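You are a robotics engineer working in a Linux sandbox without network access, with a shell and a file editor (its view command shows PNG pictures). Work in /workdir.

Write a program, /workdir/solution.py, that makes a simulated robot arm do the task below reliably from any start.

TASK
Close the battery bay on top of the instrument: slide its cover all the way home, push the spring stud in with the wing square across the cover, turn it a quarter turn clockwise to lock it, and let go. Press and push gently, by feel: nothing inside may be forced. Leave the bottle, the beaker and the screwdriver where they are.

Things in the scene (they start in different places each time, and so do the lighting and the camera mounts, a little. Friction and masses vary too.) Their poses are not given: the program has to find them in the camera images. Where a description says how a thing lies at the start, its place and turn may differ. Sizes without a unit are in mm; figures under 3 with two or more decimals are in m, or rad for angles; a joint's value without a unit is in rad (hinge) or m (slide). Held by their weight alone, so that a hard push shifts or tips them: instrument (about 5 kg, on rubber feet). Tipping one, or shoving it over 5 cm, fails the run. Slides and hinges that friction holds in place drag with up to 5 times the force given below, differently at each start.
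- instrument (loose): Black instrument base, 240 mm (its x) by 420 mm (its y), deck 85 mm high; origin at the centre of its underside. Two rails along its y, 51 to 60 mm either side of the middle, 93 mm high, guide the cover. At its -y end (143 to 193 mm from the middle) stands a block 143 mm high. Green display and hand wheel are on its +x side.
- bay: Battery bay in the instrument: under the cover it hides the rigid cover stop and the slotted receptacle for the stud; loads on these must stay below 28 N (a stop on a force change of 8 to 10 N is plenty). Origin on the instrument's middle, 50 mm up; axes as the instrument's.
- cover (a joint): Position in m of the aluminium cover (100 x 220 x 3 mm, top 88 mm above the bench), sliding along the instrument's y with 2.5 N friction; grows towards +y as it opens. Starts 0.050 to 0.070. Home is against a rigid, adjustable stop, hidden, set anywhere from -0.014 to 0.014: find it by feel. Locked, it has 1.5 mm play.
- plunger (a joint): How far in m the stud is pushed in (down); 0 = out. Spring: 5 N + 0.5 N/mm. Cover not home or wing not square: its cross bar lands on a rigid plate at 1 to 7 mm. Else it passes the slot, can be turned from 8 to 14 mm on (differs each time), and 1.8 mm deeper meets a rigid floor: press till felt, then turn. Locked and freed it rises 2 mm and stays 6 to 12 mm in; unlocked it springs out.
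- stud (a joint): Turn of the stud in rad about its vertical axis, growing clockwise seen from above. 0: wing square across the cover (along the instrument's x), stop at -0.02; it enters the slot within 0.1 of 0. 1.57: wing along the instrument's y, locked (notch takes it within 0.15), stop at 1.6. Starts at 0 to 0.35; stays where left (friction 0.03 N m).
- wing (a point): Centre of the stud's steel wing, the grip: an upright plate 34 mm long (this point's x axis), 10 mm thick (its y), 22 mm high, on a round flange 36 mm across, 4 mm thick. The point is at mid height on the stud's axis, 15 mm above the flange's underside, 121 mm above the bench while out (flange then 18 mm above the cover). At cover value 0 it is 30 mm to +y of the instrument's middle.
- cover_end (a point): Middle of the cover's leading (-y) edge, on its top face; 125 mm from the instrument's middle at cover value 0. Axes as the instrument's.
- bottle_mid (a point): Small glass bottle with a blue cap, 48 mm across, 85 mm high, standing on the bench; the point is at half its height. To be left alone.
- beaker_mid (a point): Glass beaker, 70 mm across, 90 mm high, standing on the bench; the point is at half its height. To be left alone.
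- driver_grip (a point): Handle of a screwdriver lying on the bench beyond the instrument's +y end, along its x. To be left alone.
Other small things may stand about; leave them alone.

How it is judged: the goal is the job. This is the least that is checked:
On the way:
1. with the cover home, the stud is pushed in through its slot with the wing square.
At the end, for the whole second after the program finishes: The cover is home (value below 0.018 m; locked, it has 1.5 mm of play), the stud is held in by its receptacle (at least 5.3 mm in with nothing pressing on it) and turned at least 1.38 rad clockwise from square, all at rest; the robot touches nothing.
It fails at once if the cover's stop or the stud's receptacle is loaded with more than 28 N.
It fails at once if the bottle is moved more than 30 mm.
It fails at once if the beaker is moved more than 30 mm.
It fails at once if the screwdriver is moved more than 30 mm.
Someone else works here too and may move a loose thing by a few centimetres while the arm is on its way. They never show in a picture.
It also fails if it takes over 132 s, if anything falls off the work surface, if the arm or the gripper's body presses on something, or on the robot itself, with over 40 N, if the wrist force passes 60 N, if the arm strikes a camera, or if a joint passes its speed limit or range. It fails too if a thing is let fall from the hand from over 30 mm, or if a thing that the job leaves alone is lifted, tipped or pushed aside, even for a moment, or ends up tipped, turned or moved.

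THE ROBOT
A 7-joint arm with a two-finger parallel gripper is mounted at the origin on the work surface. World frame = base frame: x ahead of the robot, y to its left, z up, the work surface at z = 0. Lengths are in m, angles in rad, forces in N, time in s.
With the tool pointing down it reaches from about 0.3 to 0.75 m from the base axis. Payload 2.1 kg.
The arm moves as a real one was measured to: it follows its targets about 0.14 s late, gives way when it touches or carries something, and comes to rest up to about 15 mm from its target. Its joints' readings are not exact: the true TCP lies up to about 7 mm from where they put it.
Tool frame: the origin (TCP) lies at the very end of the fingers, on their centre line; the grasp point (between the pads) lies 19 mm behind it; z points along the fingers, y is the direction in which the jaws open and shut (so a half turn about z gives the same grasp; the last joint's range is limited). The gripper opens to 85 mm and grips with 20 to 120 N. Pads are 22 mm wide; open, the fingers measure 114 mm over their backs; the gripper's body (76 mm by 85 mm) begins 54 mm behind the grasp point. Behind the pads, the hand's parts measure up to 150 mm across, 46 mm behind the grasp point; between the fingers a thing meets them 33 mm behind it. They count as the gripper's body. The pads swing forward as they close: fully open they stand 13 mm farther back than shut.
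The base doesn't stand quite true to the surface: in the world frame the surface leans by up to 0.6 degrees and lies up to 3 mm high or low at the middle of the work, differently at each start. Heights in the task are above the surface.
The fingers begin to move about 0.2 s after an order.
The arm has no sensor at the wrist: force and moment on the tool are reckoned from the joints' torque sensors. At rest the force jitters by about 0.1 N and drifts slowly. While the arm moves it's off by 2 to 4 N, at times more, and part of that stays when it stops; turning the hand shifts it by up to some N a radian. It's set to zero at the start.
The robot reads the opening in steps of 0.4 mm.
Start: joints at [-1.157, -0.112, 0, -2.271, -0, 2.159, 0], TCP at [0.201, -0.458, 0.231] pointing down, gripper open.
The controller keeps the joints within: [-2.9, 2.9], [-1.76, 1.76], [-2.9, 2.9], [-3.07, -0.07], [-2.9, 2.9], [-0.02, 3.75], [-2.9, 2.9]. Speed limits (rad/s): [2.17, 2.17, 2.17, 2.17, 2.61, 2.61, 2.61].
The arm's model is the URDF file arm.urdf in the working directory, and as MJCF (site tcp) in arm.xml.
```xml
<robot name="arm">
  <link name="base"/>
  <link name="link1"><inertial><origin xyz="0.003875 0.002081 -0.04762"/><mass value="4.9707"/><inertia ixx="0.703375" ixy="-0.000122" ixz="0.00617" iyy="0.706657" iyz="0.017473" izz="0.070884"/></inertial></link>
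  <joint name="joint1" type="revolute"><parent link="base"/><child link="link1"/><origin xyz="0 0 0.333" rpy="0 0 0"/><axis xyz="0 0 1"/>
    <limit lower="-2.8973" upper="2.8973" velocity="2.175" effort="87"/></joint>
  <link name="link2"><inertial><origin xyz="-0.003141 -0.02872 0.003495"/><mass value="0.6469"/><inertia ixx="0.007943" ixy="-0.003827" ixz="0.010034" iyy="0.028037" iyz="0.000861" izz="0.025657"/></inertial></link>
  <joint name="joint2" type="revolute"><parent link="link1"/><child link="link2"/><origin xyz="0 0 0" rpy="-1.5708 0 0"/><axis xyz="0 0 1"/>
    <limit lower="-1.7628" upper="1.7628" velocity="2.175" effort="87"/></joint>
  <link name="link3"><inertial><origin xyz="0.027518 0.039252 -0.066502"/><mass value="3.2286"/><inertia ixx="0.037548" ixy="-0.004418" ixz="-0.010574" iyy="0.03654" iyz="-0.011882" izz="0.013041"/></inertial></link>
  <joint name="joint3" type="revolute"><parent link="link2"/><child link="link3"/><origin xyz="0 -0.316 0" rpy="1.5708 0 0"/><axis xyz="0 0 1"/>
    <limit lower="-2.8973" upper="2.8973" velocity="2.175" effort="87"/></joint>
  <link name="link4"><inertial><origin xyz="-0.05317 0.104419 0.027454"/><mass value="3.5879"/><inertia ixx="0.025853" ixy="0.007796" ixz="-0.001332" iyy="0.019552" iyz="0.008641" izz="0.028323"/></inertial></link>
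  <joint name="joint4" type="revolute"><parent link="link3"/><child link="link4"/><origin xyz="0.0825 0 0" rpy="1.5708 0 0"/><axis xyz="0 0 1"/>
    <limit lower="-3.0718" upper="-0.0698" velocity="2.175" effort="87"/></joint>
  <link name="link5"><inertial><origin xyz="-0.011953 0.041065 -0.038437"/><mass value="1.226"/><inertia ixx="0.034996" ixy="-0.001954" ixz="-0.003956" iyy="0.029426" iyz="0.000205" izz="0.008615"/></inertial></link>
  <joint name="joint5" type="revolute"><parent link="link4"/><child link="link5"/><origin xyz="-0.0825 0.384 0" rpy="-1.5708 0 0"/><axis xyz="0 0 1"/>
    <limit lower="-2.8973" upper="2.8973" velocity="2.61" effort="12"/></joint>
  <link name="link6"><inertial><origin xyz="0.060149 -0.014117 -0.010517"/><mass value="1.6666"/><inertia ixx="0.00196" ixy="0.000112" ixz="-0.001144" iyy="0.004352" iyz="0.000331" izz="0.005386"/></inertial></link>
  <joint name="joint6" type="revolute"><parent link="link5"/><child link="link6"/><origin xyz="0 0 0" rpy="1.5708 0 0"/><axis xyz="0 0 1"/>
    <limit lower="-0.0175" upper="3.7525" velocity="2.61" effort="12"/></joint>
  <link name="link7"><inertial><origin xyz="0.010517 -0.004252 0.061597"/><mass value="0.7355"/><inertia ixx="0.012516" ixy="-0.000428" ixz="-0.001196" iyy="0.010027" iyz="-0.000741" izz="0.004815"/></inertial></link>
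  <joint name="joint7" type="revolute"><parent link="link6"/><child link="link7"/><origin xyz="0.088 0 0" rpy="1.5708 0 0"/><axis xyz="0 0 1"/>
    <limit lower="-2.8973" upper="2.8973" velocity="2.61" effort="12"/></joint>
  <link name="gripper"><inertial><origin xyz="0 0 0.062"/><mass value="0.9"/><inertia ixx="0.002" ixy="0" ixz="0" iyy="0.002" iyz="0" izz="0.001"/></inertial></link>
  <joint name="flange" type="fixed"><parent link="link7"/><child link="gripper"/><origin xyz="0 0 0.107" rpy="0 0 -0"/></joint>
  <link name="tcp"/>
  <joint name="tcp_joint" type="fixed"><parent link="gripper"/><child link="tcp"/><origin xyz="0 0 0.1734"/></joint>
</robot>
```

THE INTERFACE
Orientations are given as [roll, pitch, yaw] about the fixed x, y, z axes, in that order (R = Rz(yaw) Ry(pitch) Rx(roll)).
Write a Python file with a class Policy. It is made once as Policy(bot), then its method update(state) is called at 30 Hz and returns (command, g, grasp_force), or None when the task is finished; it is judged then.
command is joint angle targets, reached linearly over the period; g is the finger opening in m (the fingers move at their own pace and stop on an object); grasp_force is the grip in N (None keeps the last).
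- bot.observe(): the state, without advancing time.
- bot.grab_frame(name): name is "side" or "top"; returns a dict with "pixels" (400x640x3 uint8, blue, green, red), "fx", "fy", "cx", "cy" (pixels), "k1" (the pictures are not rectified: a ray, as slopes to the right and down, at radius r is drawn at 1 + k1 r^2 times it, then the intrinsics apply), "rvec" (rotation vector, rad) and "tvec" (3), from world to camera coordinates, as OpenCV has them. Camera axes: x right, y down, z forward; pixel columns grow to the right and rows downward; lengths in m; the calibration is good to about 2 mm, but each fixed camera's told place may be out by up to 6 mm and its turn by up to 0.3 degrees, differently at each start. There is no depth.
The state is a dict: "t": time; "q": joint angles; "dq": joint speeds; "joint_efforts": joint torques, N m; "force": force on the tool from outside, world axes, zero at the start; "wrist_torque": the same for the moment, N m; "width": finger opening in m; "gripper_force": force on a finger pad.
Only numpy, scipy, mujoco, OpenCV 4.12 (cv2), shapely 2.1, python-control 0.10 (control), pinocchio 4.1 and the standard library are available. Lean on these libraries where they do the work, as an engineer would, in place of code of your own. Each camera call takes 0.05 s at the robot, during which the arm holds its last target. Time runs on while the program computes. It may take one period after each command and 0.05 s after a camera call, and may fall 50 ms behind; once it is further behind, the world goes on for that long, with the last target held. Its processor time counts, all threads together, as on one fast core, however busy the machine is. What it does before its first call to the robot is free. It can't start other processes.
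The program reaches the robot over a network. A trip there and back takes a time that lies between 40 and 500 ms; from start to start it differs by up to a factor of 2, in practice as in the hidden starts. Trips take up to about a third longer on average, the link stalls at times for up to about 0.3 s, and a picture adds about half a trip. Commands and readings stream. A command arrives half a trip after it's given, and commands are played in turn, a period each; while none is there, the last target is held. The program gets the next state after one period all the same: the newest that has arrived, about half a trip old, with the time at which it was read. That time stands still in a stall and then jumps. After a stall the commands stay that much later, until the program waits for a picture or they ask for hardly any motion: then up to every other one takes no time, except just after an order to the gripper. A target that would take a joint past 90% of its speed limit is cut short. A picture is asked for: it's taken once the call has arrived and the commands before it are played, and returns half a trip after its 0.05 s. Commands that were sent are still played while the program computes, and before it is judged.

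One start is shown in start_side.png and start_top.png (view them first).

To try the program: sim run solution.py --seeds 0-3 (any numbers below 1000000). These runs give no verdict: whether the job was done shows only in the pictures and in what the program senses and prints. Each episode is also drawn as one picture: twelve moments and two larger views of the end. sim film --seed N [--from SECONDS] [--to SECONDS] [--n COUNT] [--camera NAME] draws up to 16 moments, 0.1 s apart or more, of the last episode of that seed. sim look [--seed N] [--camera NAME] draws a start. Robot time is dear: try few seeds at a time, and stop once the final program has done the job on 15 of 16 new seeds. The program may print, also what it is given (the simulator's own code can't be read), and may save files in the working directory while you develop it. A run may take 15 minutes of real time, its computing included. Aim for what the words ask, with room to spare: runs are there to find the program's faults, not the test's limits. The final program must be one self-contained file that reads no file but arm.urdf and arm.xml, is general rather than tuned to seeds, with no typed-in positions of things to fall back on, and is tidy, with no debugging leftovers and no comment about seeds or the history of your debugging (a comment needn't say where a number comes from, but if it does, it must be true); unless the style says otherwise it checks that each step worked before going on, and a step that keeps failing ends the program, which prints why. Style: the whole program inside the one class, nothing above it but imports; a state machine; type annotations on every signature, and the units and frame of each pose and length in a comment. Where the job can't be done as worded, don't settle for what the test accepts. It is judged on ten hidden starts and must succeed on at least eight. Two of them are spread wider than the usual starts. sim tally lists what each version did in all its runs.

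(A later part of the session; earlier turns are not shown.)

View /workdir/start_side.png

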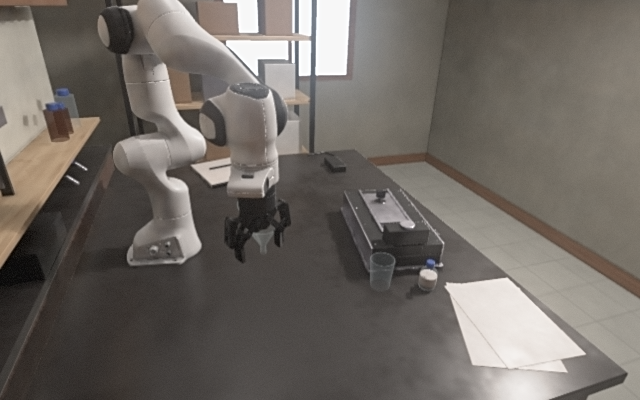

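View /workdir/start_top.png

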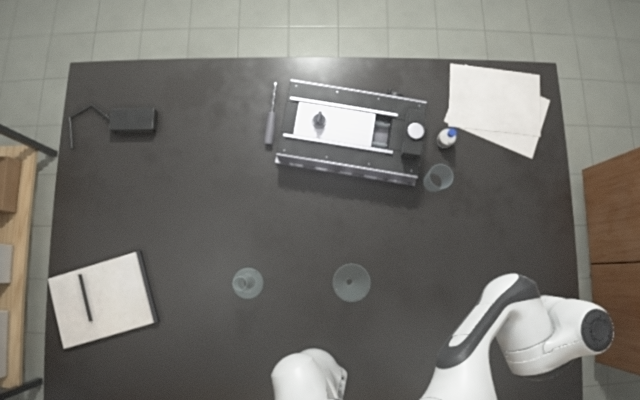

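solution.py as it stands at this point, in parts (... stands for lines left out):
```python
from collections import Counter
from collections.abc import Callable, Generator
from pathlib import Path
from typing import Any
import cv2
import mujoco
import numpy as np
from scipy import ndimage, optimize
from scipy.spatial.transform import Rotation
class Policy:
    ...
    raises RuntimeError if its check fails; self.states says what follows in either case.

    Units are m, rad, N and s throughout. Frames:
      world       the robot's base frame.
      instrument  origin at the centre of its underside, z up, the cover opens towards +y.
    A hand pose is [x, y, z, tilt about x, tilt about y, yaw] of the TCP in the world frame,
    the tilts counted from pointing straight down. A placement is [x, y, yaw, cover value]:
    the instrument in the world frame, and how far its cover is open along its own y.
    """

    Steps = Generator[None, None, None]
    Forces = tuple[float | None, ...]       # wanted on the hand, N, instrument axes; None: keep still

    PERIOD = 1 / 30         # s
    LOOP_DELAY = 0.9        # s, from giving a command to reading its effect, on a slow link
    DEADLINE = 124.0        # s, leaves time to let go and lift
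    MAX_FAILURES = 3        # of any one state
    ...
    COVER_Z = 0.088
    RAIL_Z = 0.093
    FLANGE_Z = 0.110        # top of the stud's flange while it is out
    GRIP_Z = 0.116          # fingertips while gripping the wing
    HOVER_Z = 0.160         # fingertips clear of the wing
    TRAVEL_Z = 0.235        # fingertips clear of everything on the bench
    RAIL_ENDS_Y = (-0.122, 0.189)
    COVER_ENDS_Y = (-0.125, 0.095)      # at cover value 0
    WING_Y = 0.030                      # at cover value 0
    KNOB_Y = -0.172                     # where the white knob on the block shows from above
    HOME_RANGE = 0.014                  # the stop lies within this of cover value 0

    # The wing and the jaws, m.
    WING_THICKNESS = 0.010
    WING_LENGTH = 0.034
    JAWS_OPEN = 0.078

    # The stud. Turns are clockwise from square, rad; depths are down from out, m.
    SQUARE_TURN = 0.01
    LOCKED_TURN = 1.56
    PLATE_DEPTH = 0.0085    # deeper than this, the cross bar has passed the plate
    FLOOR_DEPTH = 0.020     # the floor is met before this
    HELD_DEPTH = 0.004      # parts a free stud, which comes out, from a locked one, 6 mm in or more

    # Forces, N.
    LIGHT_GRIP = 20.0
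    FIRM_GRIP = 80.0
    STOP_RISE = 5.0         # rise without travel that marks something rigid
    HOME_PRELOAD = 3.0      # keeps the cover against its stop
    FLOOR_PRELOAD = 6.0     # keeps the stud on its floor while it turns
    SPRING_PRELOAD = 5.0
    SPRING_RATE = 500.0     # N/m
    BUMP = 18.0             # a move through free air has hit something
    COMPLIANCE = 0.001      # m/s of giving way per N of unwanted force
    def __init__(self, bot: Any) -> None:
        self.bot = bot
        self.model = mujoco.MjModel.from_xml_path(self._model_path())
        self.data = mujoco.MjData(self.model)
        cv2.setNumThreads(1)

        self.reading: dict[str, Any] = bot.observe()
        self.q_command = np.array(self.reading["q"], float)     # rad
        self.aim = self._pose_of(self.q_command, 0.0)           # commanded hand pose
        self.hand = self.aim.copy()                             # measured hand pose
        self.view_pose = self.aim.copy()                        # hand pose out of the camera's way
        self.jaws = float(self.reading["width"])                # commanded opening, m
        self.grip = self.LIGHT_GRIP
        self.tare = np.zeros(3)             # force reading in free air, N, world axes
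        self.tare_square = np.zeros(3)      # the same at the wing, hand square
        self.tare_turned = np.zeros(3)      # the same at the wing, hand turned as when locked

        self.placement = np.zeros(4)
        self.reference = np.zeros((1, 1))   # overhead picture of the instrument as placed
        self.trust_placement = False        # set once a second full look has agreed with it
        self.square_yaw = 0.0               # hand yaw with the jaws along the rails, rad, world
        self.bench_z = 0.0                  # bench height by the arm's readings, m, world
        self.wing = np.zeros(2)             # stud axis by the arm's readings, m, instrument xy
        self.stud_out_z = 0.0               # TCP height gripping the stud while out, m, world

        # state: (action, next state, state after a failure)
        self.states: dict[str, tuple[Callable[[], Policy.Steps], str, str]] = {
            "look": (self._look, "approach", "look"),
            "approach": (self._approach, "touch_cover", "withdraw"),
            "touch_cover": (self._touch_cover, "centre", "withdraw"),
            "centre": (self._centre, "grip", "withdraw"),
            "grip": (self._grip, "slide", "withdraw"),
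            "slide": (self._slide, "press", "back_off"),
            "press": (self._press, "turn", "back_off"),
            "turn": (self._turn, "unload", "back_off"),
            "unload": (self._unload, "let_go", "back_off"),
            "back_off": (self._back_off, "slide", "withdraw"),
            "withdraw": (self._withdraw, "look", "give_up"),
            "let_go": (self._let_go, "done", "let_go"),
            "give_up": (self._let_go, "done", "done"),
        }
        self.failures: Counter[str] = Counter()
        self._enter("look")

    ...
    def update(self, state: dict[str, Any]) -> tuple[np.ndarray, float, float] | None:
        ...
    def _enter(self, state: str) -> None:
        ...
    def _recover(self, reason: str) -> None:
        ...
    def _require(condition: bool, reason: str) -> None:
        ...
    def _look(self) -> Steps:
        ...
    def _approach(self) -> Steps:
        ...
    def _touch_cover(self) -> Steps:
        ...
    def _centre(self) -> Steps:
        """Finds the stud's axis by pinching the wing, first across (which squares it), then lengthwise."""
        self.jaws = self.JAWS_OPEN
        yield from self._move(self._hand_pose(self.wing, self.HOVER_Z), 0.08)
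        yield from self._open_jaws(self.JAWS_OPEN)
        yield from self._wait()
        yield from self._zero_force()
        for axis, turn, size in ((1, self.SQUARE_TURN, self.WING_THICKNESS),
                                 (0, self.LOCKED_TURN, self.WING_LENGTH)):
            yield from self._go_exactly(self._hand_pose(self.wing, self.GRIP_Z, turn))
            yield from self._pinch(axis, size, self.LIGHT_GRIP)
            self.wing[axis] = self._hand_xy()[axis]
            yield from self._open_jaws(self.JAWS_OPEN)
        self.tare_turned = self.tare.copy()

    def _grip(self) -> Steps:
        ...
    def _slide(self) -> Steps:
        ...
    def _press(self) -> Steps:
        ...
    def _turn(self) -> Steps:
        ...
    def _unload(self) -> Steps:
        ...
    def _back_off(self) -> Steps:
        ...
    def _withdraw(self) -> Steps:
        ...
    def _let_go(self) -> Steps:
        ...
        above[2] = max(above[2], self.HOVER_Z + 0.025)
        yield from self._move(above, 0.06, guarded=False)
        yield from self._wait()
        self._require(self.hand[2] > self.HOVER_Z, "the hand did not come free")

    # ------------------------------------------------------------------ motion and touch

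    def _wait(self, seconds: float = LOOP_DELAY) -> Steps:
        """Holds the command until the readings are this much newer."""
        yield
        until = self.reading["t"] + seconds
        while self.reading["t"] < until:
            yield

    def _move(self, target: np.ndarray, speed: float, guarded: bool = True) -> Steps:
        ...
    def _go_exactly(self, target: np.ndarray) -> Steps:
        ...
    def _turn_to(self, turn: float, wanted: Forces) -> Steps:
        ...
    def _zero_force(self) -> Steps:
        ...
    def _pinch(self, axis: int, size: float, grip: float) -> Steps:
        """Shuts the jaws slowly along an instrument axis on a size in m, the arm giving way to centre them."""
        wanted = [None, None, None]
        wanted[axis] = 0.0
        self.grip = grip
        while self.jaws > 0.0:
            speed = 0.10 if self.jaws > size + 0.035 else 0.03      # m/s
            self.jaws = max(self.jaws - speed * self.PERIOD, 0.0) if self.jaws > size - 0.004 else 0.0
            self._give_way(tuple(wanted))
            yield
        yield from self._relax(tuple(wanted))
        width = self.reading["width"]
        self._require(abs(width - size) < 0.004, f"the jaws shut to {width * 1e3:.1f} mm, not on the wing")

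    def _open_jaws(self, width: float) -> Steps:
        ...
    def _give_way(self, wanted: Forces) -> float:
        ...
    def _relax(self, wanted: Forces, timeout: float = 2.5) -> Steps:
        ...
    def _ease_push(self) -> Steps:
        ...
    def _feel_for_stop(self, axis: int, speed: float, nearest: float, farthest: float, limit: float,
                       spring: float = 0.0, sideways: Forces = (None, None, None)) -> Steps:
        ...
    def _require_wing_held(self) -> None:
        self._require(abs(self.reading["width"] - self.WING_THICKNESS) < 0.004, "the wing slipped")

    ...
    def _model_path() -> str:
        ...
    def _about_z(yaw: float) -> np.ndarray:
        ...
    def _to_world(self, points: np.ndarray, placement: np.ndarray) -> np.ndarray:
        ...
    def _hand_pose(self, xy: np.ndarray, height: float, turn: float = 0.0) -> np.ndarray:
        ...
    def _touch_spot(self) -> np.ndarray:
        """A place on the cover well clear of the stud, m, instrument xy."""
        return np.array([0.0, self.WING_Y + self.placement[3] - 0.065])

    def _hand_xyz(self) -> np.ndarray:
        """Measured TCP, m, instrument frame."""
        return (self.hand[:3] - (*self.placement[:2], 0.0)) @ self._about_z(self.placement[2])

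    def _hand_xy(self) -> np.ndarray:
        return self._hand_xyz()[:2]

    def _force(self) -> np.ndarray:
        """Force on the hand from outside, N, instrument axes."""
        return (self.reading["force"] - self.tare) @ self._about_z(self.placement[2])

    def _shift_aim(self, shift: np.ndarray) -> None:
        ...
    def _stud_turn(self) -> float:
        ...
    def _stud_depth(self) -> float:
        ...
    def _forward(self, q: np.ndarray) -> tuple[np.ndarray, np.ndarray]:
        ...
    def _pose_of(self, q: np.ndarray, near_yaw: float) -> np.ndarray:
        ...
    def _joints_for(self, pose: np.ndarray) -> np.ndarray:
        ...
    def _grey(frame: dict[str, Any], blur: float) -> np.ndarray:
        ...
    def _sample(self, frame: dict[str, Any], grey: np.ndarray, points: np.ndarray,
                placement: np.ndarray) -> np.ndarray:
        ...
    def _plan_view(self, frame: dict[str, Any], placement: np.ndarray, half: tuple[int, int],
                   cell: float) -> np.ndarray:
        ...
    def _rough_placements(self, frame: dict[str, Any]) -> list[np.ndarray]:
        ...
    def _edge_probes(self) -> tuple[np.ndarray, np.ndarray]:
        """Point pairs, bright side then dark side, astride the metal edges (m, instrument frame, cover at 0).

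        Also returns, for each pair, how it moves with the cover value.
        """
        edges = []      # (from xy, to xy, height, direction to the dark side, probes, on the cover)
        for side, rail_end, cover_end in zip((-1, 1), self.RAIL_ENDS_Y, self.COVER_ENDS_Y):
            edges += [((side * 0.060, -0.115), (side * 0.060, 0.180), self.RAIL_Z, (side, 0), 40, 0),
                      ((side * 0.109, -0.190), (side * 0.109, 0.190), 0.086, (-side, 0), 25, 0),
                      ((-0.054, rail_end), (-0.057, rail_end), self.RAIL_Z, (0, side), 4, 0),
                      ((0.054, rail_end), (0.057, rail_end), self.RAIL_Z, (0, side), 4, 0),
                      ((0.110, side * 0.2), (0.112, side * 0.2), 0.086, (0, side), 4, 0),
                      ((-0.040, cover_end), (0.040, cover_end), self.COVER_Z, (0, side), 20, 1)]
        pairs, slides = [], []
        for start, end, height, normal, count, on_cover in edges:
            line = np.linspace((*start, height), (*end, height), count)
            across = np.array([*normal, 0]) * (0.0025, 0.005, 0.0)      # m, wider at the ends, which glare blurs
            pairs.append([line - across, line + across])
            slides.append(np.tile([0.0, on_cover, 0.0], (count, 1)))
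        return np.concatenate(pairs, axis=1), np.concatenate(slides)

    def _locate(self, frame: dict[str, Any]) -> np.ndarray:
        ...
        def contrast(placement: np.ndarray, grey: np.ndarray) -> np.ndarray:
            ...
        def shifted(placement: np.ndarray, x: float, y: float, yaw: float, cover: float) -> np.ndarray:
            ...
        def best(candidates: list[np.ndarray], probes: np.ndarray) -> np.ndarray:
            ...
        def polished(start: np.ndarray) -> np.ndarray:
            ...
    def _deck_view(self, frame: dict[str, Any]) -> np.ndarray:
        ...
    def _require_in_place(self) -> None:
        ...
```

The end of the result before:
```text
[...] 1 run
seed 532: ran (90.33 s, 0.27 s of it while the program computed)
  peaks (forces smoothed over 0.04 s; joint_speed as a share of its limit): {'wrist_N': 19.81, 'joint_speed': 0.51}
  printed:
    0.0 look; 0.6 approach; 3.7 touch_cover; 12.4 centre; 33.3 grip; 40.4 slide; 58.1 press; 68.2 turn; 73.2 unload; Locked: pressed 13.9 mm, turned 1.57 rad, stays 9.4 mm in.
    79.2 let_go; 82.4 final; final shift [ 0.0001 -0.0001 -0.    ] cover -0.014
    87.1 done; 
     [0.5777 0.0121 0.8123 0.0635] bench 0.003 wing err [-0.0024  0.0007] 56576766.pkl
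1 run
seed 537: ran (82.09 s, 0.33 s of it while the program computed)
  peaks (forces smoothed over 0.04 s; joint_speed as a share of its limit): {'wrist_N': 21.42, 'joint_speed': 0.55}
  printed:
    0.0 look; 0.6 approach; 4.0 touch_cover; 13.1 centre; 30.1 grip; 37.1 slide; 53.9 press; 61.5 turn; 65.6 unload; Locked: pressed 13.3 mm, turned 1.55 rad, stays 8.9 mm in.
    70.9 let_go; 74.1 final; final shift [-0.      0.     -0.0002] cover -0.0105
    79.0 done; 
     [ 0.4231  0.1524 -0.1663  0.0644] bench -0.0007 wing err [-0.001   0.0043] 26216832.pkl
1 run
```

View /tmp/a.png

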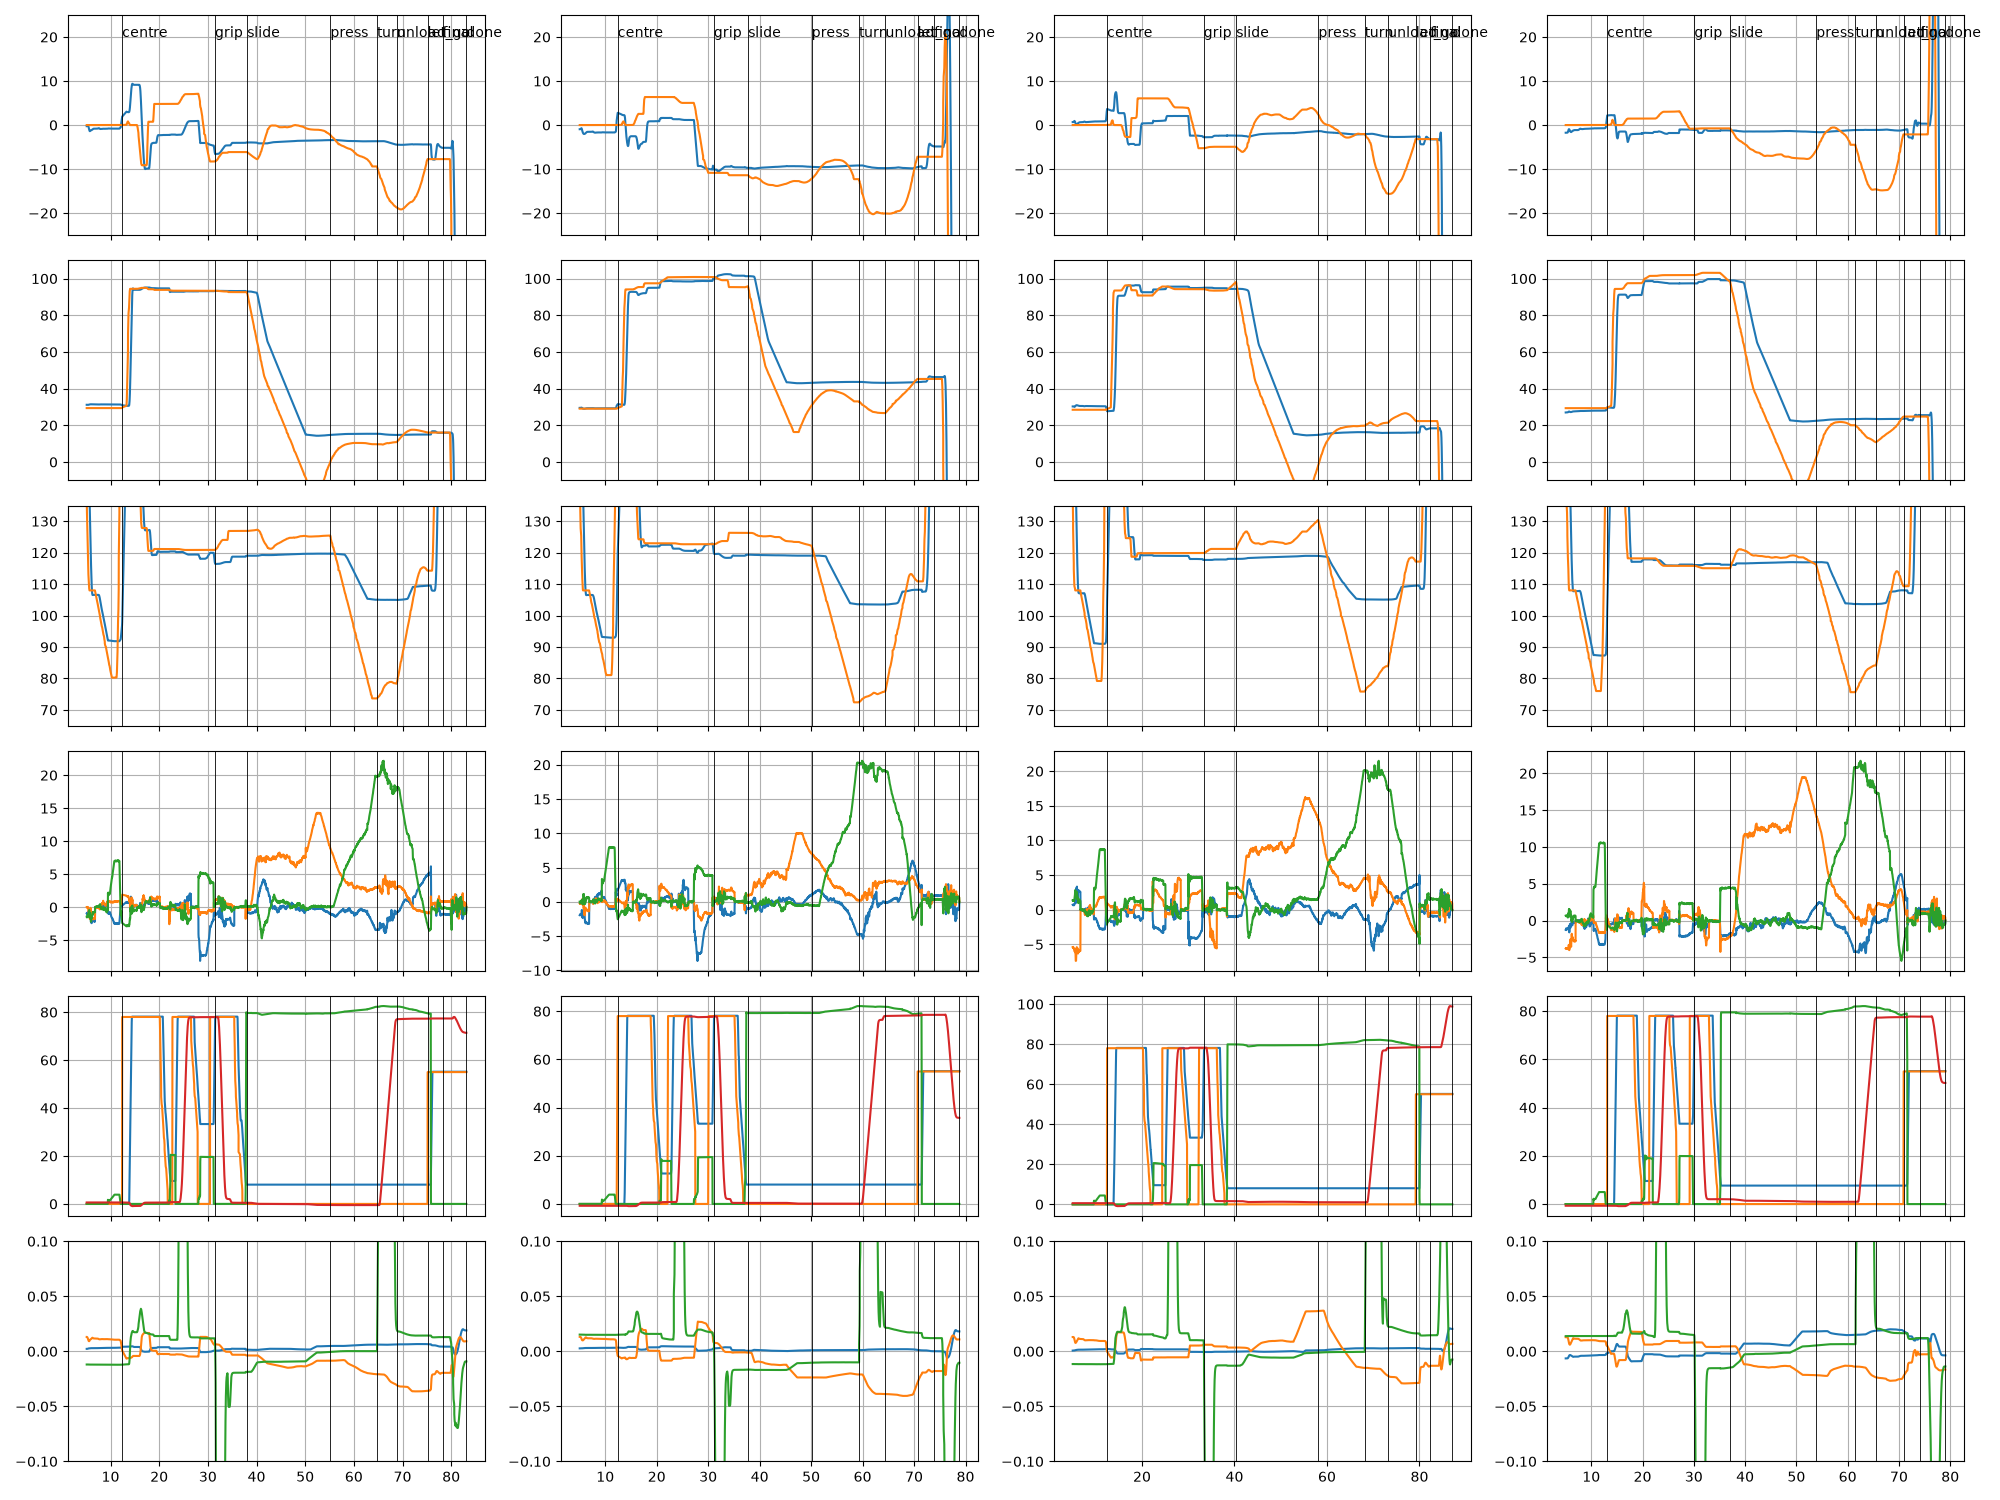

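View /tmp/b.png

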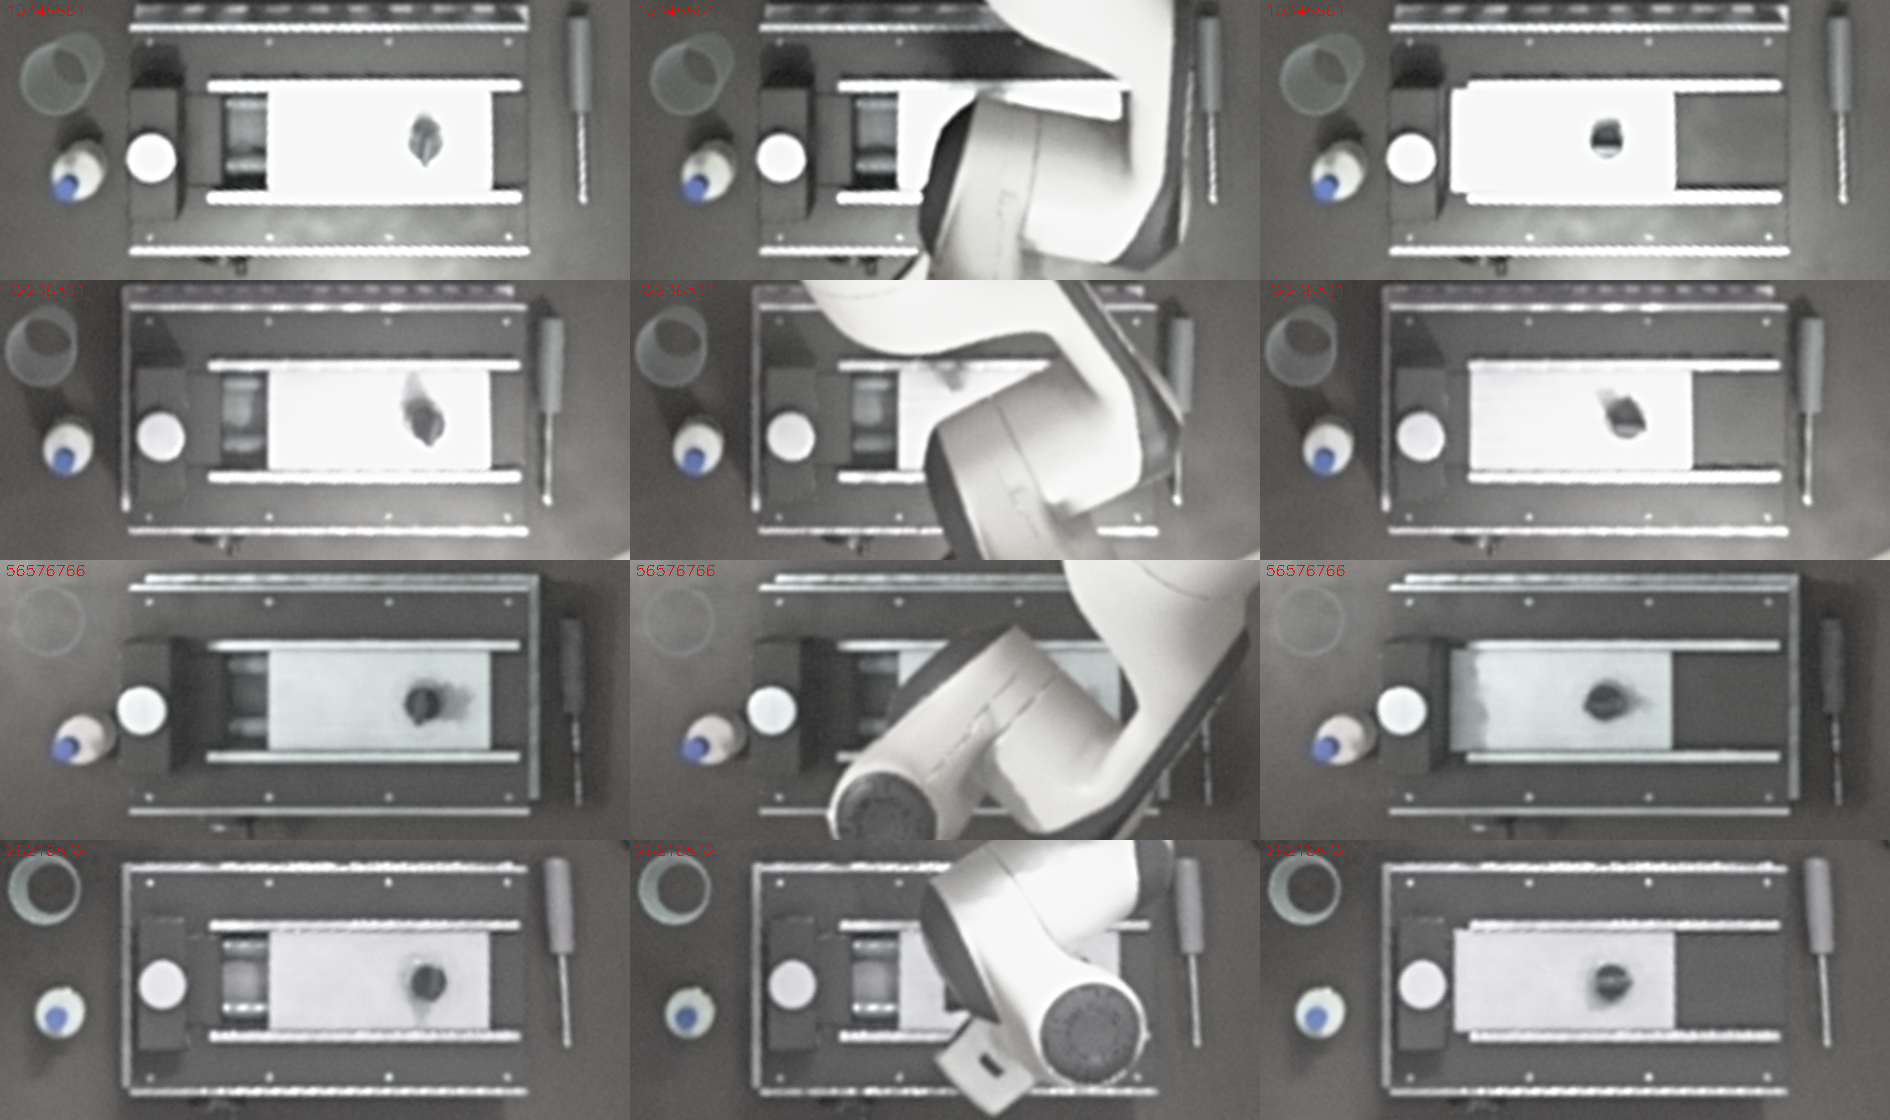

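```bash
cd /workdir; python - <<'E'
s=open('solution.py').read()
def R(a,b):
    global s
    assert s.count(a)==1,a
    s=s.replace(a,b)
s=s.replace("LIGHT_GRIP = 20.0","CENTRING_GRIP = 50.0").replace("LIGHT_GRIP","CENTRING_GRIP")
R("abs(width - size) < 0.004","abs(width - size) < self.WIDTH_TOLERANCE")
R("self.WING_THICKNESS) < 0.004, \"the wing slipped\")","self.WING_THICKNESS) < self.WIDTH_TOLERANCE,\n                      \"the wing slipped\")")
R("self.WIDTH_TOLERANCE, f\"the jaws shut","self.WIDTH_TOLERANCE,\n                      f\"the jaws shut")
R("    JAWS_OPEN = 0.078\n","    JAWS_OPEN = 0.078\n    WIDTH_TOLERANCE = 0.005\n")
R('''    def _wait(self, seconds: float = LOOP_DELAY) -> Steps:
        """Holds the command until the readings are this much newer."""''','''    def _wait(self) -> Steps:
        """Holds the command until its effect shows in the readings."""''')
R('self.reading["t"] + seconds','self.reading["t"] + self.LOOP_DELAY')
R('''        wanted = [None, None, None]
        wanted[axis] = 0.0
        self.grip = grip
        while self.jaws > 0.0:
            speed = 0.10 if self.jaws > size + 0.035 else 0.03      # m/s
            self.jaws = max(self.jaws - speed * self.PERIOD, 0.0) if self.jaws > size - 0.004 else 0.0
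            self._give_way(tuple(wanted))
            yield
        yield from self._relax(tuple(wanted))
''','''        wanted = tuple(0.0 if i == axis else None for i in range(3))
        self.grip = grip
        while self.jaws > size - self.WIDTH_TOLERANCE:
            speed = 0.10 if self.jaws > size + 0.035 else 0.03      # m/s
            self.jaws -= speed * self.PERIOD
            self._give_way(wanted)
            yield
        self.jaws = 0.0
        yield from self._relax(wanted)
''')
R("""        self.jaws = self.JAWS_OPEN
        yield from self._move(self._hand_pose(self.wing, self.HOVER_Z), 0.08)
        yield from self._open_jaws(self.JAWS_OPEN)
""","""        self.jaws = self.JAWS_OPEN      # they open on the way
        yield from self._move(self._hand_pose(self.wing, self.HOVER_Z), 0.08)
        yield from self._open_jaws(self.JAWS_OPEN)
""")
R("""    the instrument in the world frame, and how far its cover is open along its own y.
""","""    the instrument in the world frame, and how far its cover is open along its own y.
    The aim is the hand pose commanded; the arm is soft, so it pushes by aiming past a contact.
""")
R("""    def _hand_xy(self) -> np.ndarray:
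""","""    def _hand_xy(self) -> np.ndarray:
        \"\"\"Measured TCP, m, instrument xy.\"\"\"
""")
R("# m, wider at the ends, which glare blurs","# m, wider at ends, which glare blurs")
open('solution.py','w').write(s)
E
sed -n 1,420p solution.py; awk 'length>120' solution.py
```

```bash
cd /workdir; sim run solution.py --seeds 2000-2007
```

```text
from collections import Counter
from collections.abc import Callable, Generator
from pathlib import Path
from typing import Any

import cv2
import mujoco
import numpy as np
from scipy import ndimage, optimize
from scipy.spatial.transform import Rotation


class Policy:
    """Closes the battery bay: slides the cover home, presses the stud in and locks it.

    A state machine. Each state is a generator that yields once per control period and
    raises RuntimeError if its check fails; self.states says what follows in either case.

    Units are m, rad, N and s throughout. Frames:
      world       the robot's base frame.
      instrument  origin at the centre of its underside, z up, the cover opens towards +y.
    A hand pose is [x, y, z, tilt about x, tilt about y, yaw] of the TCP in the world frame,
    the tilts counted from pointing straight down. A placement is [x, y, yaw, cover value]:
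    the instrument in the world frame, and how far its cover is open along its own y.
    The aim is the hand pose commanded; the arm is soft, so it pushes by aiming past a contact.
    """

    Steps = Generator[None, None, None]
    Forces = tuple[float | None, ...]       # wanted on the hand, N, instrument axes; None: keep still

    PERIOD = 1 / 30         # s
    LOOP_DELAY = 0.9        # s, from giving a command to reading its effect, on a slow link
    DEADLINE = 124.0        # s, leaves time to let go and lift
    MAX_FAILURES = 3        # of any one state

    # Heights above the bench and places along y, m, instrument frame.
    COVER_Z = 0.088
    RAIL_Z = 0.093
    FLANGE_Z = 0.110        # top of the stud's flange while it is out
    GRIP_Z = 0.116          # fingertips while gripping the wing
    HOVER_Z = 0.160         # fingertips clear of the wing
    TRAVEL_Z = 0.235        # fingertips clear of everything on the bench
    RAIL_ENDS_Y = (-0.122, 0.189)
    COVER_ENDS_Y = (-0.125, 0.095)      # at cover value 0
    WING_Y = 0.030                      # at cover value 0
    KNOB_Y = -0.172                     # where the white knob on the block shows from above
    HOME_RANGE = 0.014                  # the stop lies within this of cover value 0

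    # The wing and the jaws, m.
    WING_THICKNESS = 0.010
    WING_LENGTH = 0.034
    JAWS_OPEN = 0.078
    WIDTH_TOLERANCE = 0.005

    # The stud. Turns are clockwise from square, rad; depths are down from out, m.
    SQUARE_TURN = 0.01
    LOCKED_TURN = 1.56
    PLATE_DEPTH = 0.0085    # deeper than this, the cross bar has passed the plate
    FLOOR_DEPTH = 0.020     # the floor is met before this
    HELD_DEPTH = 0.004      # parts a free stud, which comes out, from a locked one, 6 mm in or more

    # Forces, N.
    CENTRING_GRIP = 50.0
    FIRM_GRIP = 80.0
    STOP_RISE = 5.0         # rise without travel that marks something rigid
    HOME_PRELOAD = 3.0      # keeps the cover against its stop
    FLOOR_PRELOAD = 6.0     # keeps the stud on its floor while it turns
    SPRING_PRELOAD = 5.0
    SPRING_RATE = 500.0     # N/m
    BUMP = 18.0             # a move through free air has hit something
    COMPLIANCE = 0.001      # m/s of giving way per N of unwanted force

    def __init__(self, bot: Any) -> None:
        self.bot = bot
        self.model = mujoco.MjModel.from_xml_path(self._model_path())
        self.data = mujoco.MjData(self.model)
        cv2.setNumThreads(1)

        self.reading: dict[str, Any] = bot.observe()
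        self.q_command = np.array(self.reading["q"], float)     # rad
        self.aim = self._pose_of(self.q_command, 0.0)           # commanded hand pose
        self.hand = self.aim.copy()                             # measured hand pose
        self.view_pose = self.aim.copy()                        # hand pose out of the camera's way
        self.jaws = float(self.reading["width"])                # commanded opening, m
        self.grip = self.CENTRING_GRIP
        self.tare = np.zeros(3)             # force reading in free air, N, world axes
        self.tare_square = np.zeros(3)      # the same at the wing, hand square
        self.tare_turned = np.zeros(3)      # the same at the wing, hand turned as when locked

        self.placement = np.zeros(4)
        self.reference = np.zeros((1, 1))   # overhead picture of the instrument as placed
        self.trust_placement = False        # set once a second full look has agreed with it
        self.square_yaw = 0.0               # hand yaw with the jaws along the rails, rad, world
        self.bench_z = 0.0                  # bench height by the arm's readings, m, world
        self.wing = np.zeros(2)             # stud axis by the arm's readings, m, instrument xy
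        self.stud_out_z = 0.0               # TCP height gripping the stud while out, m, world

        # state: (action, next state, state after a failure)
        self.states: dict[str, tuple[Callable[[], Policy.Steps], str, str]] = {
            "look": (self._look, "approach", "look"),
            "approach": (self._approach, "touch_cover", "withdraw"),
            "touch_cover": (self._touch_cover, "centre", "withdraw"),
            "centre": (self._centre, "grip", "withdraw"),
            "grip": (self._grip, "slide", "withdraw"),
            "slide": (self._slide, "press", "back_off"),
            "press": (self._press, "turn", "back_off"),
            "turn": (self._turn, "unload", "back_off"),
            "unload": (self._unload, "let_go", "back_off"),
            "back_off": (self._back_off, "slide", "withdraw"),
            "withdraw": (self._withdraw, "look", "give_up"),
            "let_go": (self._let_go, "done", "let_go"),
            "give_up": (self._let_go, "done", "done"),
        }
        self.failures: Counter[str] = Counter()
        self._enter("look")

    # ------------------------------------------------------------------ state machine

    def update(self, state: dict[str, Any]) -> tuple[np.ndarray, float, float] | None:
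        """Advances the current state by one period."""
        self.reading = state
        self.hand = self._pose_of(state["q"], self.aim[5])
        if state["t"] > self.DEADLINE and self.state not in ("let_go", "give_up", "done"):
            print(f"Giving up: out of time in '{self.state}'.")
            self._enter("give_up")
        while self.state != "done":
            try:
                next(self.steps)
            except StopIteration:
                self._enter(self.states[self.state][1])
            except RuntimeError as fault:
                self._recover(str(fault))
            else:
                self.q_command = self._joints_for(self.aim)
                return self.q_command, self.jaws, self.grip
        return None

    def _enter(self, state: str) -> None:
        self.state = state
        if state != "done":
            self.steps = self.states[state][0]()

    def _recover(self, reason: str) -> None:
        print(f"'{self.state}' failed at {self.reading['t']:.1f} s: {reason}.")
        self.failures[self.state] += 1
        if self.failures[self.state] >= self.MAX_FAILURES:
            print(f"Giving up: '{self.state}' keeps failing.")
            self._enter("give_up")
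        else:
            self._enter(self.states[self.state][2])

    @staticmethod
    def _require(condition: bool, reason: str) -> None:
        if not condition:
            raise RuntimeError(reason)

    # ------------------------------------------------------------------ states

    def _look(self) -> Steps:
        """Finds the instrument and its cover from above."""
        frame = self.bot.grab_frame("top")
        placement = self._locate(frame)
        self.trust_placement = bool(np.all(abs(placement - self.placement)[:3] < (0.003, 0.003, 0.01)))
        self.placement = placement
        self.reference = self._deck_view(frame)
        self.wing = np.array([0.0, self.WING_Y + placement[3]])
        # Of the two equal grasps, take the one that centres the last joint half way through the turn.
        x, y = self._to_world(np.append(self.wing, 0.0), placement)[:2]
        best_yaw = np.arctan2(y, x) + self.LOCKED_TURN / 2
        self.square_yaw = placement[2] + np.pi * round((best_yaw - placement[2]) / np.pi)
        yield

    def _approach(self) -> Steps:
        """Brings the shut fingers over a bare part of the cover."""
        self.jaws = 0.0
        yield from self._move(self._hand_pose(self._touch_spot(), self.TRAVEL_Z), 0.25)
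        yield from self._move(self._hand_pose(self._touch_spot(), self.HOVER_Z), 0.10)
        self._require_in_place()

    def _touch_cover(self) -> Steps:
        """Feels the height of the cover, which neither camera nor arm knows well enough."""
        self.bench_z = 0.0
        yield from self._move(self._hand_pose(self._touch_spot(), self.COVER_Z + 0.020), 0.05)
        yield from self._wait()
        yield from self._zero_force()
        yield from self._feel_for_stop(axis=2, speed=0.008, nearest=0.0, farthest=0.045, limit=14.0)
        self.bench_z = self.hand[2] - self.COVER_Z
        self._require(abs(self.bench_z) < 0.016, "what the fingers met is not at the cover's height")
        yield from self._move(self._hand_pose(self._touch_spot(), self.HOVER_Z), 0.07, guarded=False)
        self._require_in_place()

    def _centre(self) -> Steps:
        """Finds the stud's axis by pinching the wing, first across (which squares it), then lengthwise."""
        self.jaws = self.JAWS_OPEN      # they open on the way
        yield from self._move(self._hand_pose(self.wing, self.HOVER_Z), 0.08)
        yield from self._open_jaws(self.JAWS_OPEN)
        yield from self._wait()
        yield from self._zero_force()
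        for axis, turn, size in ((1, self.SQUARE_TURN, self.WING_THICKNESS),
                                 (0, self.LOCKED_TURN, self.WING_LENGTH)):
            yield from self._go_exactly(self._hand_pose(self.wing, self.GRIP_Z, turn))
            yield from self._pinch(axis, size, self.CENTRING_GRIP)
            self.wing[axis] = self._hand_xy()[axis]
            yield from self._open_jaws(self.JAWS_OPEN)
        self.tare_turned = self.tare.copy()

    def _grip(self) -> Steps:
        """Takes the wing firmly, centred on the stud's axis."""
        yield from self._go_exactly(self._hand_pose(self.wing, self.GRIP_Z, self.SQUARE_TURN))
        yield from self._pinch(1, self.WING_THICKNESS, self.FIRM_GRIP)
        self.tare_square = self.tare.copy()
        self.stud_out_z = self.hand[2]

    def _slide(self) -> Steps:
        """Pushes the cover along the rails until its stop is felt."""
        slack = 0.018       # m, error of the cover value as the arm and the camera reckon it
        opening = self._hand_xy()[1] - self.WING_Y
        yield from self._feel_for_stop(
            axis=1, speed=0.0065, nearest=max(opening - self.HOME_RANGE - slack, 0.005),
            farthest=opening + self.HOME_RANGE + slack, limit=20.0, sideways=(0.0, None, 0.0))
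        yield from self._relax((0.0, self.HOME_PRELOAD, 0.0))
        self._require_wing_held()
        self.stud_out_z = self.hand[2]

    def _press(self) -> Steps:
        """Pushes the stud through the slot, wing square, until its floor is felt."""
        yield from self._turn_to(self.SQUARE_TURN, (0.0, self.HOME_PRELOAD, 0.0))
        self._require(abs(self._stud_turn() - self.SQUARE_TURN) < 0.05, "the wing is not square")
        yield from self._feel_for_stop(
            axis=2, speed=0.006, nearest=0.003, farthest=self.FLOOR_DEPTH, limit=16.0,
            spring=self.SPRING_RATE, sideways=(0.0, self.HOME_PRELOAD, None))
        depth = self._stud_depth()
        self._require(depth > self.PLATE_DEPTH, f"the stud met the plate, {depth * 1e3:.1f} mm in")

    def _turn(self) -> Steps:
        """Turns the pressed stud a quarter turn clockwise."""
        push = self.SPRING_PRELOAD + self.SPRING_RATE * self._stud_depth() + self.FLOOR_PRELOAD
        yield from self._turn_to(self.LOCKED_TURN, (0.0, self.HOME_PRELOAD, push))
        turn = self._stud_turn()
        self._require(turn > self.LOCKED_TURN - 0.08, f"the stud turned only {turn:.2f} rad")
        self._require_wing_held()

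    def _unload(self) -> Steps:
        """Eases the push to less than the spring's: only a locked stud stays in."""
        pressed = self._stud_depth()
        yield from self._ease_push()
        depth = self._stud_depth()
        self._require(depth > self.HELD_DEPTH, f"the stud sprang back to {depth * 1e3:.1f} mm")
        print(f"Locked: pressed {pressed * 1e3:.1f} mm, turned {self._stud_turn():.2f} rad, "
              f"stays {depth * 1e3:.1f} mm in.")

    def _back_off(self) -> Steps:
        """Undoes a failed try: wing square, stud out, cover a little open."""
        yield from self._turn_to(self.SQUARE_TURN, (0.0, 0.0, None))
        yield from self._ease_push()
        self._require_wing_held()
        self._require(self._stud_depth() < self.HELD_DEPTH, "the stud did not come out")
        start = self._hand_xy()[1]
        while self._hand_xy()[1] < start + 0.010:
            self._require(self._force()[1] > -20.0, "the cover will not open")
            self._give_way((0.0, None, 0.0))
            self._shift_aim(np.array([0.0, 0.008 * self.PERIOD, 0.0]))
            yield
        yield from self._relax((0.0, 0.0, 0.0))

    def _withdraw(self) -> Steps:
        """Clears the overhead camera's view of the instrument."""
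        yield from self._let_go()
        above = self.aim.copy()
        above[2] = self.TRAVEL_Z
        yield from self._move(above, 0.15, guarded=False)
        yield from self._move(self.view_pose, 0.30, guarded=False)
        yield from self._wait()
        yield from self._zero_force()

    def _let_go(self) -> Steps:
        """Opens the jaws and lifts the hand clear."""
        yield from self._open_jaws(max(self.jaws, 0.055))
        above = self.aim.copy()
        above[2] = max(above[2], self.HOVER_Z + 0.025)
        yield from self._move(above, 0.06, guarded=False)
        yield from self._wait()
        self._require(self.hand[2] > self.HOVER_Z, "the hand did not come free")

    # ------------------------------------------------------------------ motion and touch

    def _wait(self) -> Steps:
        """Holds the command until its effect shows in the readings."""
        yield
        until = self.reading["t"] + self.LOOP_DELAY
        while self.reading["t"] < until:
            yield

    def _move(self, target: np.ndarray, speed: float, guarded: bool = True) -> Steps:
        """Moves the aim smoothly to a hand pose, on an arc about the base, at a mean speed in m/s."""
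        turn_rate = 0.9     # rad/s, mean
        ends = np.array([self.aim, target])
        seconds = max(np.linalg.norm(ends[1, :3] - ends[0, :3]) / speed,
                      abs(ends[1, 5] - ends[0, 5]) / turn_rate, 0.25)
        ends[:, 0], ends[:, 1] = np.hypot(ends[:, 0], ends[:, 1]), np.arctan2(ends[:, 1], ends[:, 0])
        for u in np.linspace(0, 1, round(seconds / self.PERIOD) + 1)[1:]:
            radius, bearing, *rest = ends[0] + (ends[1] - ends[0]) * u * u * (3 - 2 * u)
            self.aim = np.array([radius * np.cos(bearing), radius * np.sin(bearing), *rest])
            yield
            self._require(not guarded or np.linalg.norm(self._force()) < self.BUMP,
                          "the hand bumped into something")

    def _go_exactly(self, target: np.ndarray) -> Steps:
        """Moves to a hand pose in free air, then trims away the error that joint friction leaves."""
        tolerance = np.array([0.003, 0.003, 0.0025, 0.03, 0.03, 0.04])      # m and rad, world
        pose = self.aim + target - self.hand
        for _ in range(4):
            yield from self._move(pose, 0.035)
            yield from self._wait()
            self._require(self._force()[2] < 7.0, "the fingers landed on something")
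            error = target - self.hand
            if np.all(abs(error) < tolerance):
                break
            pose = self.aim + error
        self._require(np.all(abs(error) < 2 * tolerance), "the hand did not reach the wing")
        yield from self._zero_force()

    def _turn_to(self, turn: float, wanted: Forces) -> Steps:
        """Turns the held wing about the TCP to a stud angle in rad, giving way towards the wanted forces."""
        rate, jammed = 0.5, 0.7     # rad/s; rad that the hand may lag behind its aim
        for _ in range(3):
            error = turn - self._stud_turn()
            if abs(error) < 0.02:
                return
            sweep = np.linspace(self.aim[5], self.aim[5] - error, round(abs(error) / rate / self.PERIOD) + 2)
            for yaw in np.pad(sweep, (0, round(self.LOOP_DELAY / self.PERIOD)), mode="edge"):
                self._require(abs(yaw - self.hand[5]) < jammed, "the stud will not turn")
                share = self._stud_turn() / self.LOCKED_TURN
                self.tare = (1 - share) * self.tare_square + share * self.tare_turned
                self._give_way(wanted)
                self.aim[5] = yaw
                yield

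    def _zero_force(self) -> Steps:
        """Takes the present force reading, at rest in free air, as zero."""
        samples = []
        for _ in range(5):
            samples.append(self.reading["force"])
            yield
        self.tare = np.mean(samples, axis=0)

    def _pinch(self, axis: int, size: float, grip: float) -> Steps:
        """Shuts the jaws slowly along an instrument axis on a size in m, the arm giving way to centre them."""
        wanted = tuple(0.0 if i == axis else None for i in range(3))
        self.grip = grip
        while self.jaws > size - self.WIDTH_TOLERANCE:
            speed = 0.10 if self.jaws > size + 0.035 else 0.03      # m/s
            self.jaws -= speed * self.PERIOD
            self._give_way(wanted)
            yield
        self.jaws = 0.0
        yield from self._relax(wanted)
        width = self.reading["width"]
        self._require(abs(width - size) < self.WIDTH_TOLERANCE,
                      f"the jaws shut to {width * 1e3:.1f} mm, not on the wing")

    def _open_jaws(self, width: float) -> Steps:
        """Opens the jaws to a width in m."""
        self.jaws = width
        until = self.reading["t"] + 3.0
        while self.reading["width"] < width - 0.008:
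            self._require(self.reading["t"] < until, "the jaws did not open")
            yield

    def _give_way(self, wanted: Forces) -> float:
        """Nudges the aim towards the wanted forces. Returns the largest force error, N."""
        error = np.nan_to_num(self._force() - np.array(wanted, float))
        self._shift_aim(np.clip(self.COMPLIANCE * error, -0.008, 0.008) * self.PERIOD)
        return float(abs(error).max())

    def _relax(self, wanted: Forces, timeout: float = 2.5) -> Steps:
        """Gives way until the forces on the hand are as wanted, for at most timeout s."""
        start = self.reading["t"]
        while self.reading["t"] < start + timeout:
            if self._give_way(wanted) < 1.5 and self.reading["t"] > start + self.LOOP_DELAY:
                return
            yield

    def _ease_push(self) -> Steps:
        """Lifts the aim until the hand presses less than the stud's spring does even when out."""
        until = self.reading["t"] + 10.0
        while self._force()[2] > 2.0:
            self._require(self.reading["t"] < until, "the push on the stud would not ease")
            self._give_way((0.0, 0.0, -2.0))
            yield
        yield from self._relax((0.0, 0.0, 0.0), timeout=1.5)

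    def _feel_for_stop(self, axis: int, speed: float, nearest: float, farthest: float, limit: float,
                       spring: float = 0.0, sideways: Forces = (None, None, None)) -> Steps:
        """Creeps down an instrument axis at a speed in m/s until the force rises without travel.

        The stop is expected between nearest and farthest, m from here. The push may not pass limit, N,
        plus what a spring of the given rate, N/m, takes up. The other axes give way as in _give_way.
        """
        still = 0.001       # m, less travel than this is none
        direction = -np.eye(3)[axis]
        start = self._hand_xyz()[axis]
        until = self.reading["t"] + farthest / speed + 12.0
        travels: list[float] = []
        forces: list[float] = []
        while True:
            travel = start - self._hand_xyz()[axis]
            travels.append(travel)
            forces.append(self._force()[axis])
            force = np.median(forces[-3:])
            since = int(np.argmax(np.array(travels) > travel - still))
            before = np.median(forces[max(since - 5, 0):since + 1])
            at_limit = force > limit + spring * travel
            if travel > nearest and (force - before > self.STOP_RISE or at_limit):
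                yield from self._wait()
                if start - self._hand_xyz()[axis] < travel + 1.5 * still:
                    return
                continue
            self._require(not at_limit, f"blocked after {travel * 1e3:.1f} mm")
            self._require(travel < farthest, f"nothing felt within {farthest * 1e3:.0f} mm")
```

```text
seed 2000: ran (72.39 s, 0.16 s of it while the program computed)
  peaks (forces smoothed over 0.04 s; joint_speed as a share of its limit): {'wrist_N': 19.91, 'joint_speed': 0.51}
  printed:
    Locked: pressed 14.0 mm, turned 1.56 rad, stays 9.5 mm in.
seed 2001: ran (75.61 s, 0.17 s of it while the program computed)
  peaks (forces smoothed over 0.04 s; joint_speed as a share of its limit): {'wrist_N': 19.87, 'joint_speed': 0.51}
  printed:
    Locked: pressed 11.9 mm, turned 1.57 rad, stays 7.7 mm in.
seed 2002: ran (80.48 s, 0.15 s of it while the program computed)
  peaks (forces smoothed over 0.04 s; joint_speed as a share of its limit): {'wrist_N': 22.73, 'joint_speed': 0.51}
  printed:
    Locked: pressed 15.2 mm, turned 1.56 rad, stays 10.8 mm in.
seed 2003: ran (79.12 s, 0.16 s of it while the program computed)
  peaks (forces smoothed over 0.04 s; joint_speed as a share of its limit): {'wrist_N': 22.46, 'joint_speed': 0.51}
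  printed:
    Locked: pressed 15.3 mm, turned 1.56 rad, stays 10.9 mm in.
seed 2004: ran (78.18 s, 0.2 s of it while the program computed)
  peaks (forces smoothed over 0.04 s; joint_speed as a share of its limit): {'wrist_N': 21.69, 'joint_speed': 0.51}
  printed:
    Locked: pressed 13.1 mm, turned 1.55 rad, stays 8.7 mm in.
seed 2005: ran (73.13 s, 0.14 s of it while the program computed)
  peaks (forces smoothed over 0.04 s; joint_speed as a share of its limit): {'wrist_N': 21.91, 'joint_speed': 0.5}
  printed:
    Locked: pressed 12.3 mm, turned 1.56 rad, stays 8.0 mm in.
seed 2006: ran (78.24 s, 0.16 s of it while the program computed)
  peaks (forces smoothed over 0.04 s; joint_speed as a share of its limit): {'wrist_N': 22.1, 'joint_speed': 0.51}
  printed:
    Locked: pressed 14.1 mm, turned 1.56 rad, stays 9.7 mm in.
seed 2007: ran (78.75 s, 0.18 s of it while the program computed)
  peaks (forces smoothed over 0.04 s; joint_speed as a share of its limit): {'wrist_N': 23.53, 'joint_speed': 0.5}
  printed:
    Locked: pressed 16.0 mm, turned 1.58 rad, stays 11.5 mm in.
seed 2000 drawn, picture: /workdir/pics/film_28_2000.png
seed 2001 drawn, picture: /workdir/pics/film_28_2001.png
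seed 2002 drawn, picture: /workdir/pics/film_28_2002.png
seed 2003 drawn, picture: /workdir/pics/film_28_2003.png
seed 2004 drawn, picture: /workdir/pics/film_28_2004.png
seed 2005 drawn, picture: /workdir/pics/film_28_2005.png
seed 2006 drawn, picture: /workdir/pics/film_28_2006.png
seed 2007 drawn, picture: /workdir/pics/film_28_2007.png
8 run
```

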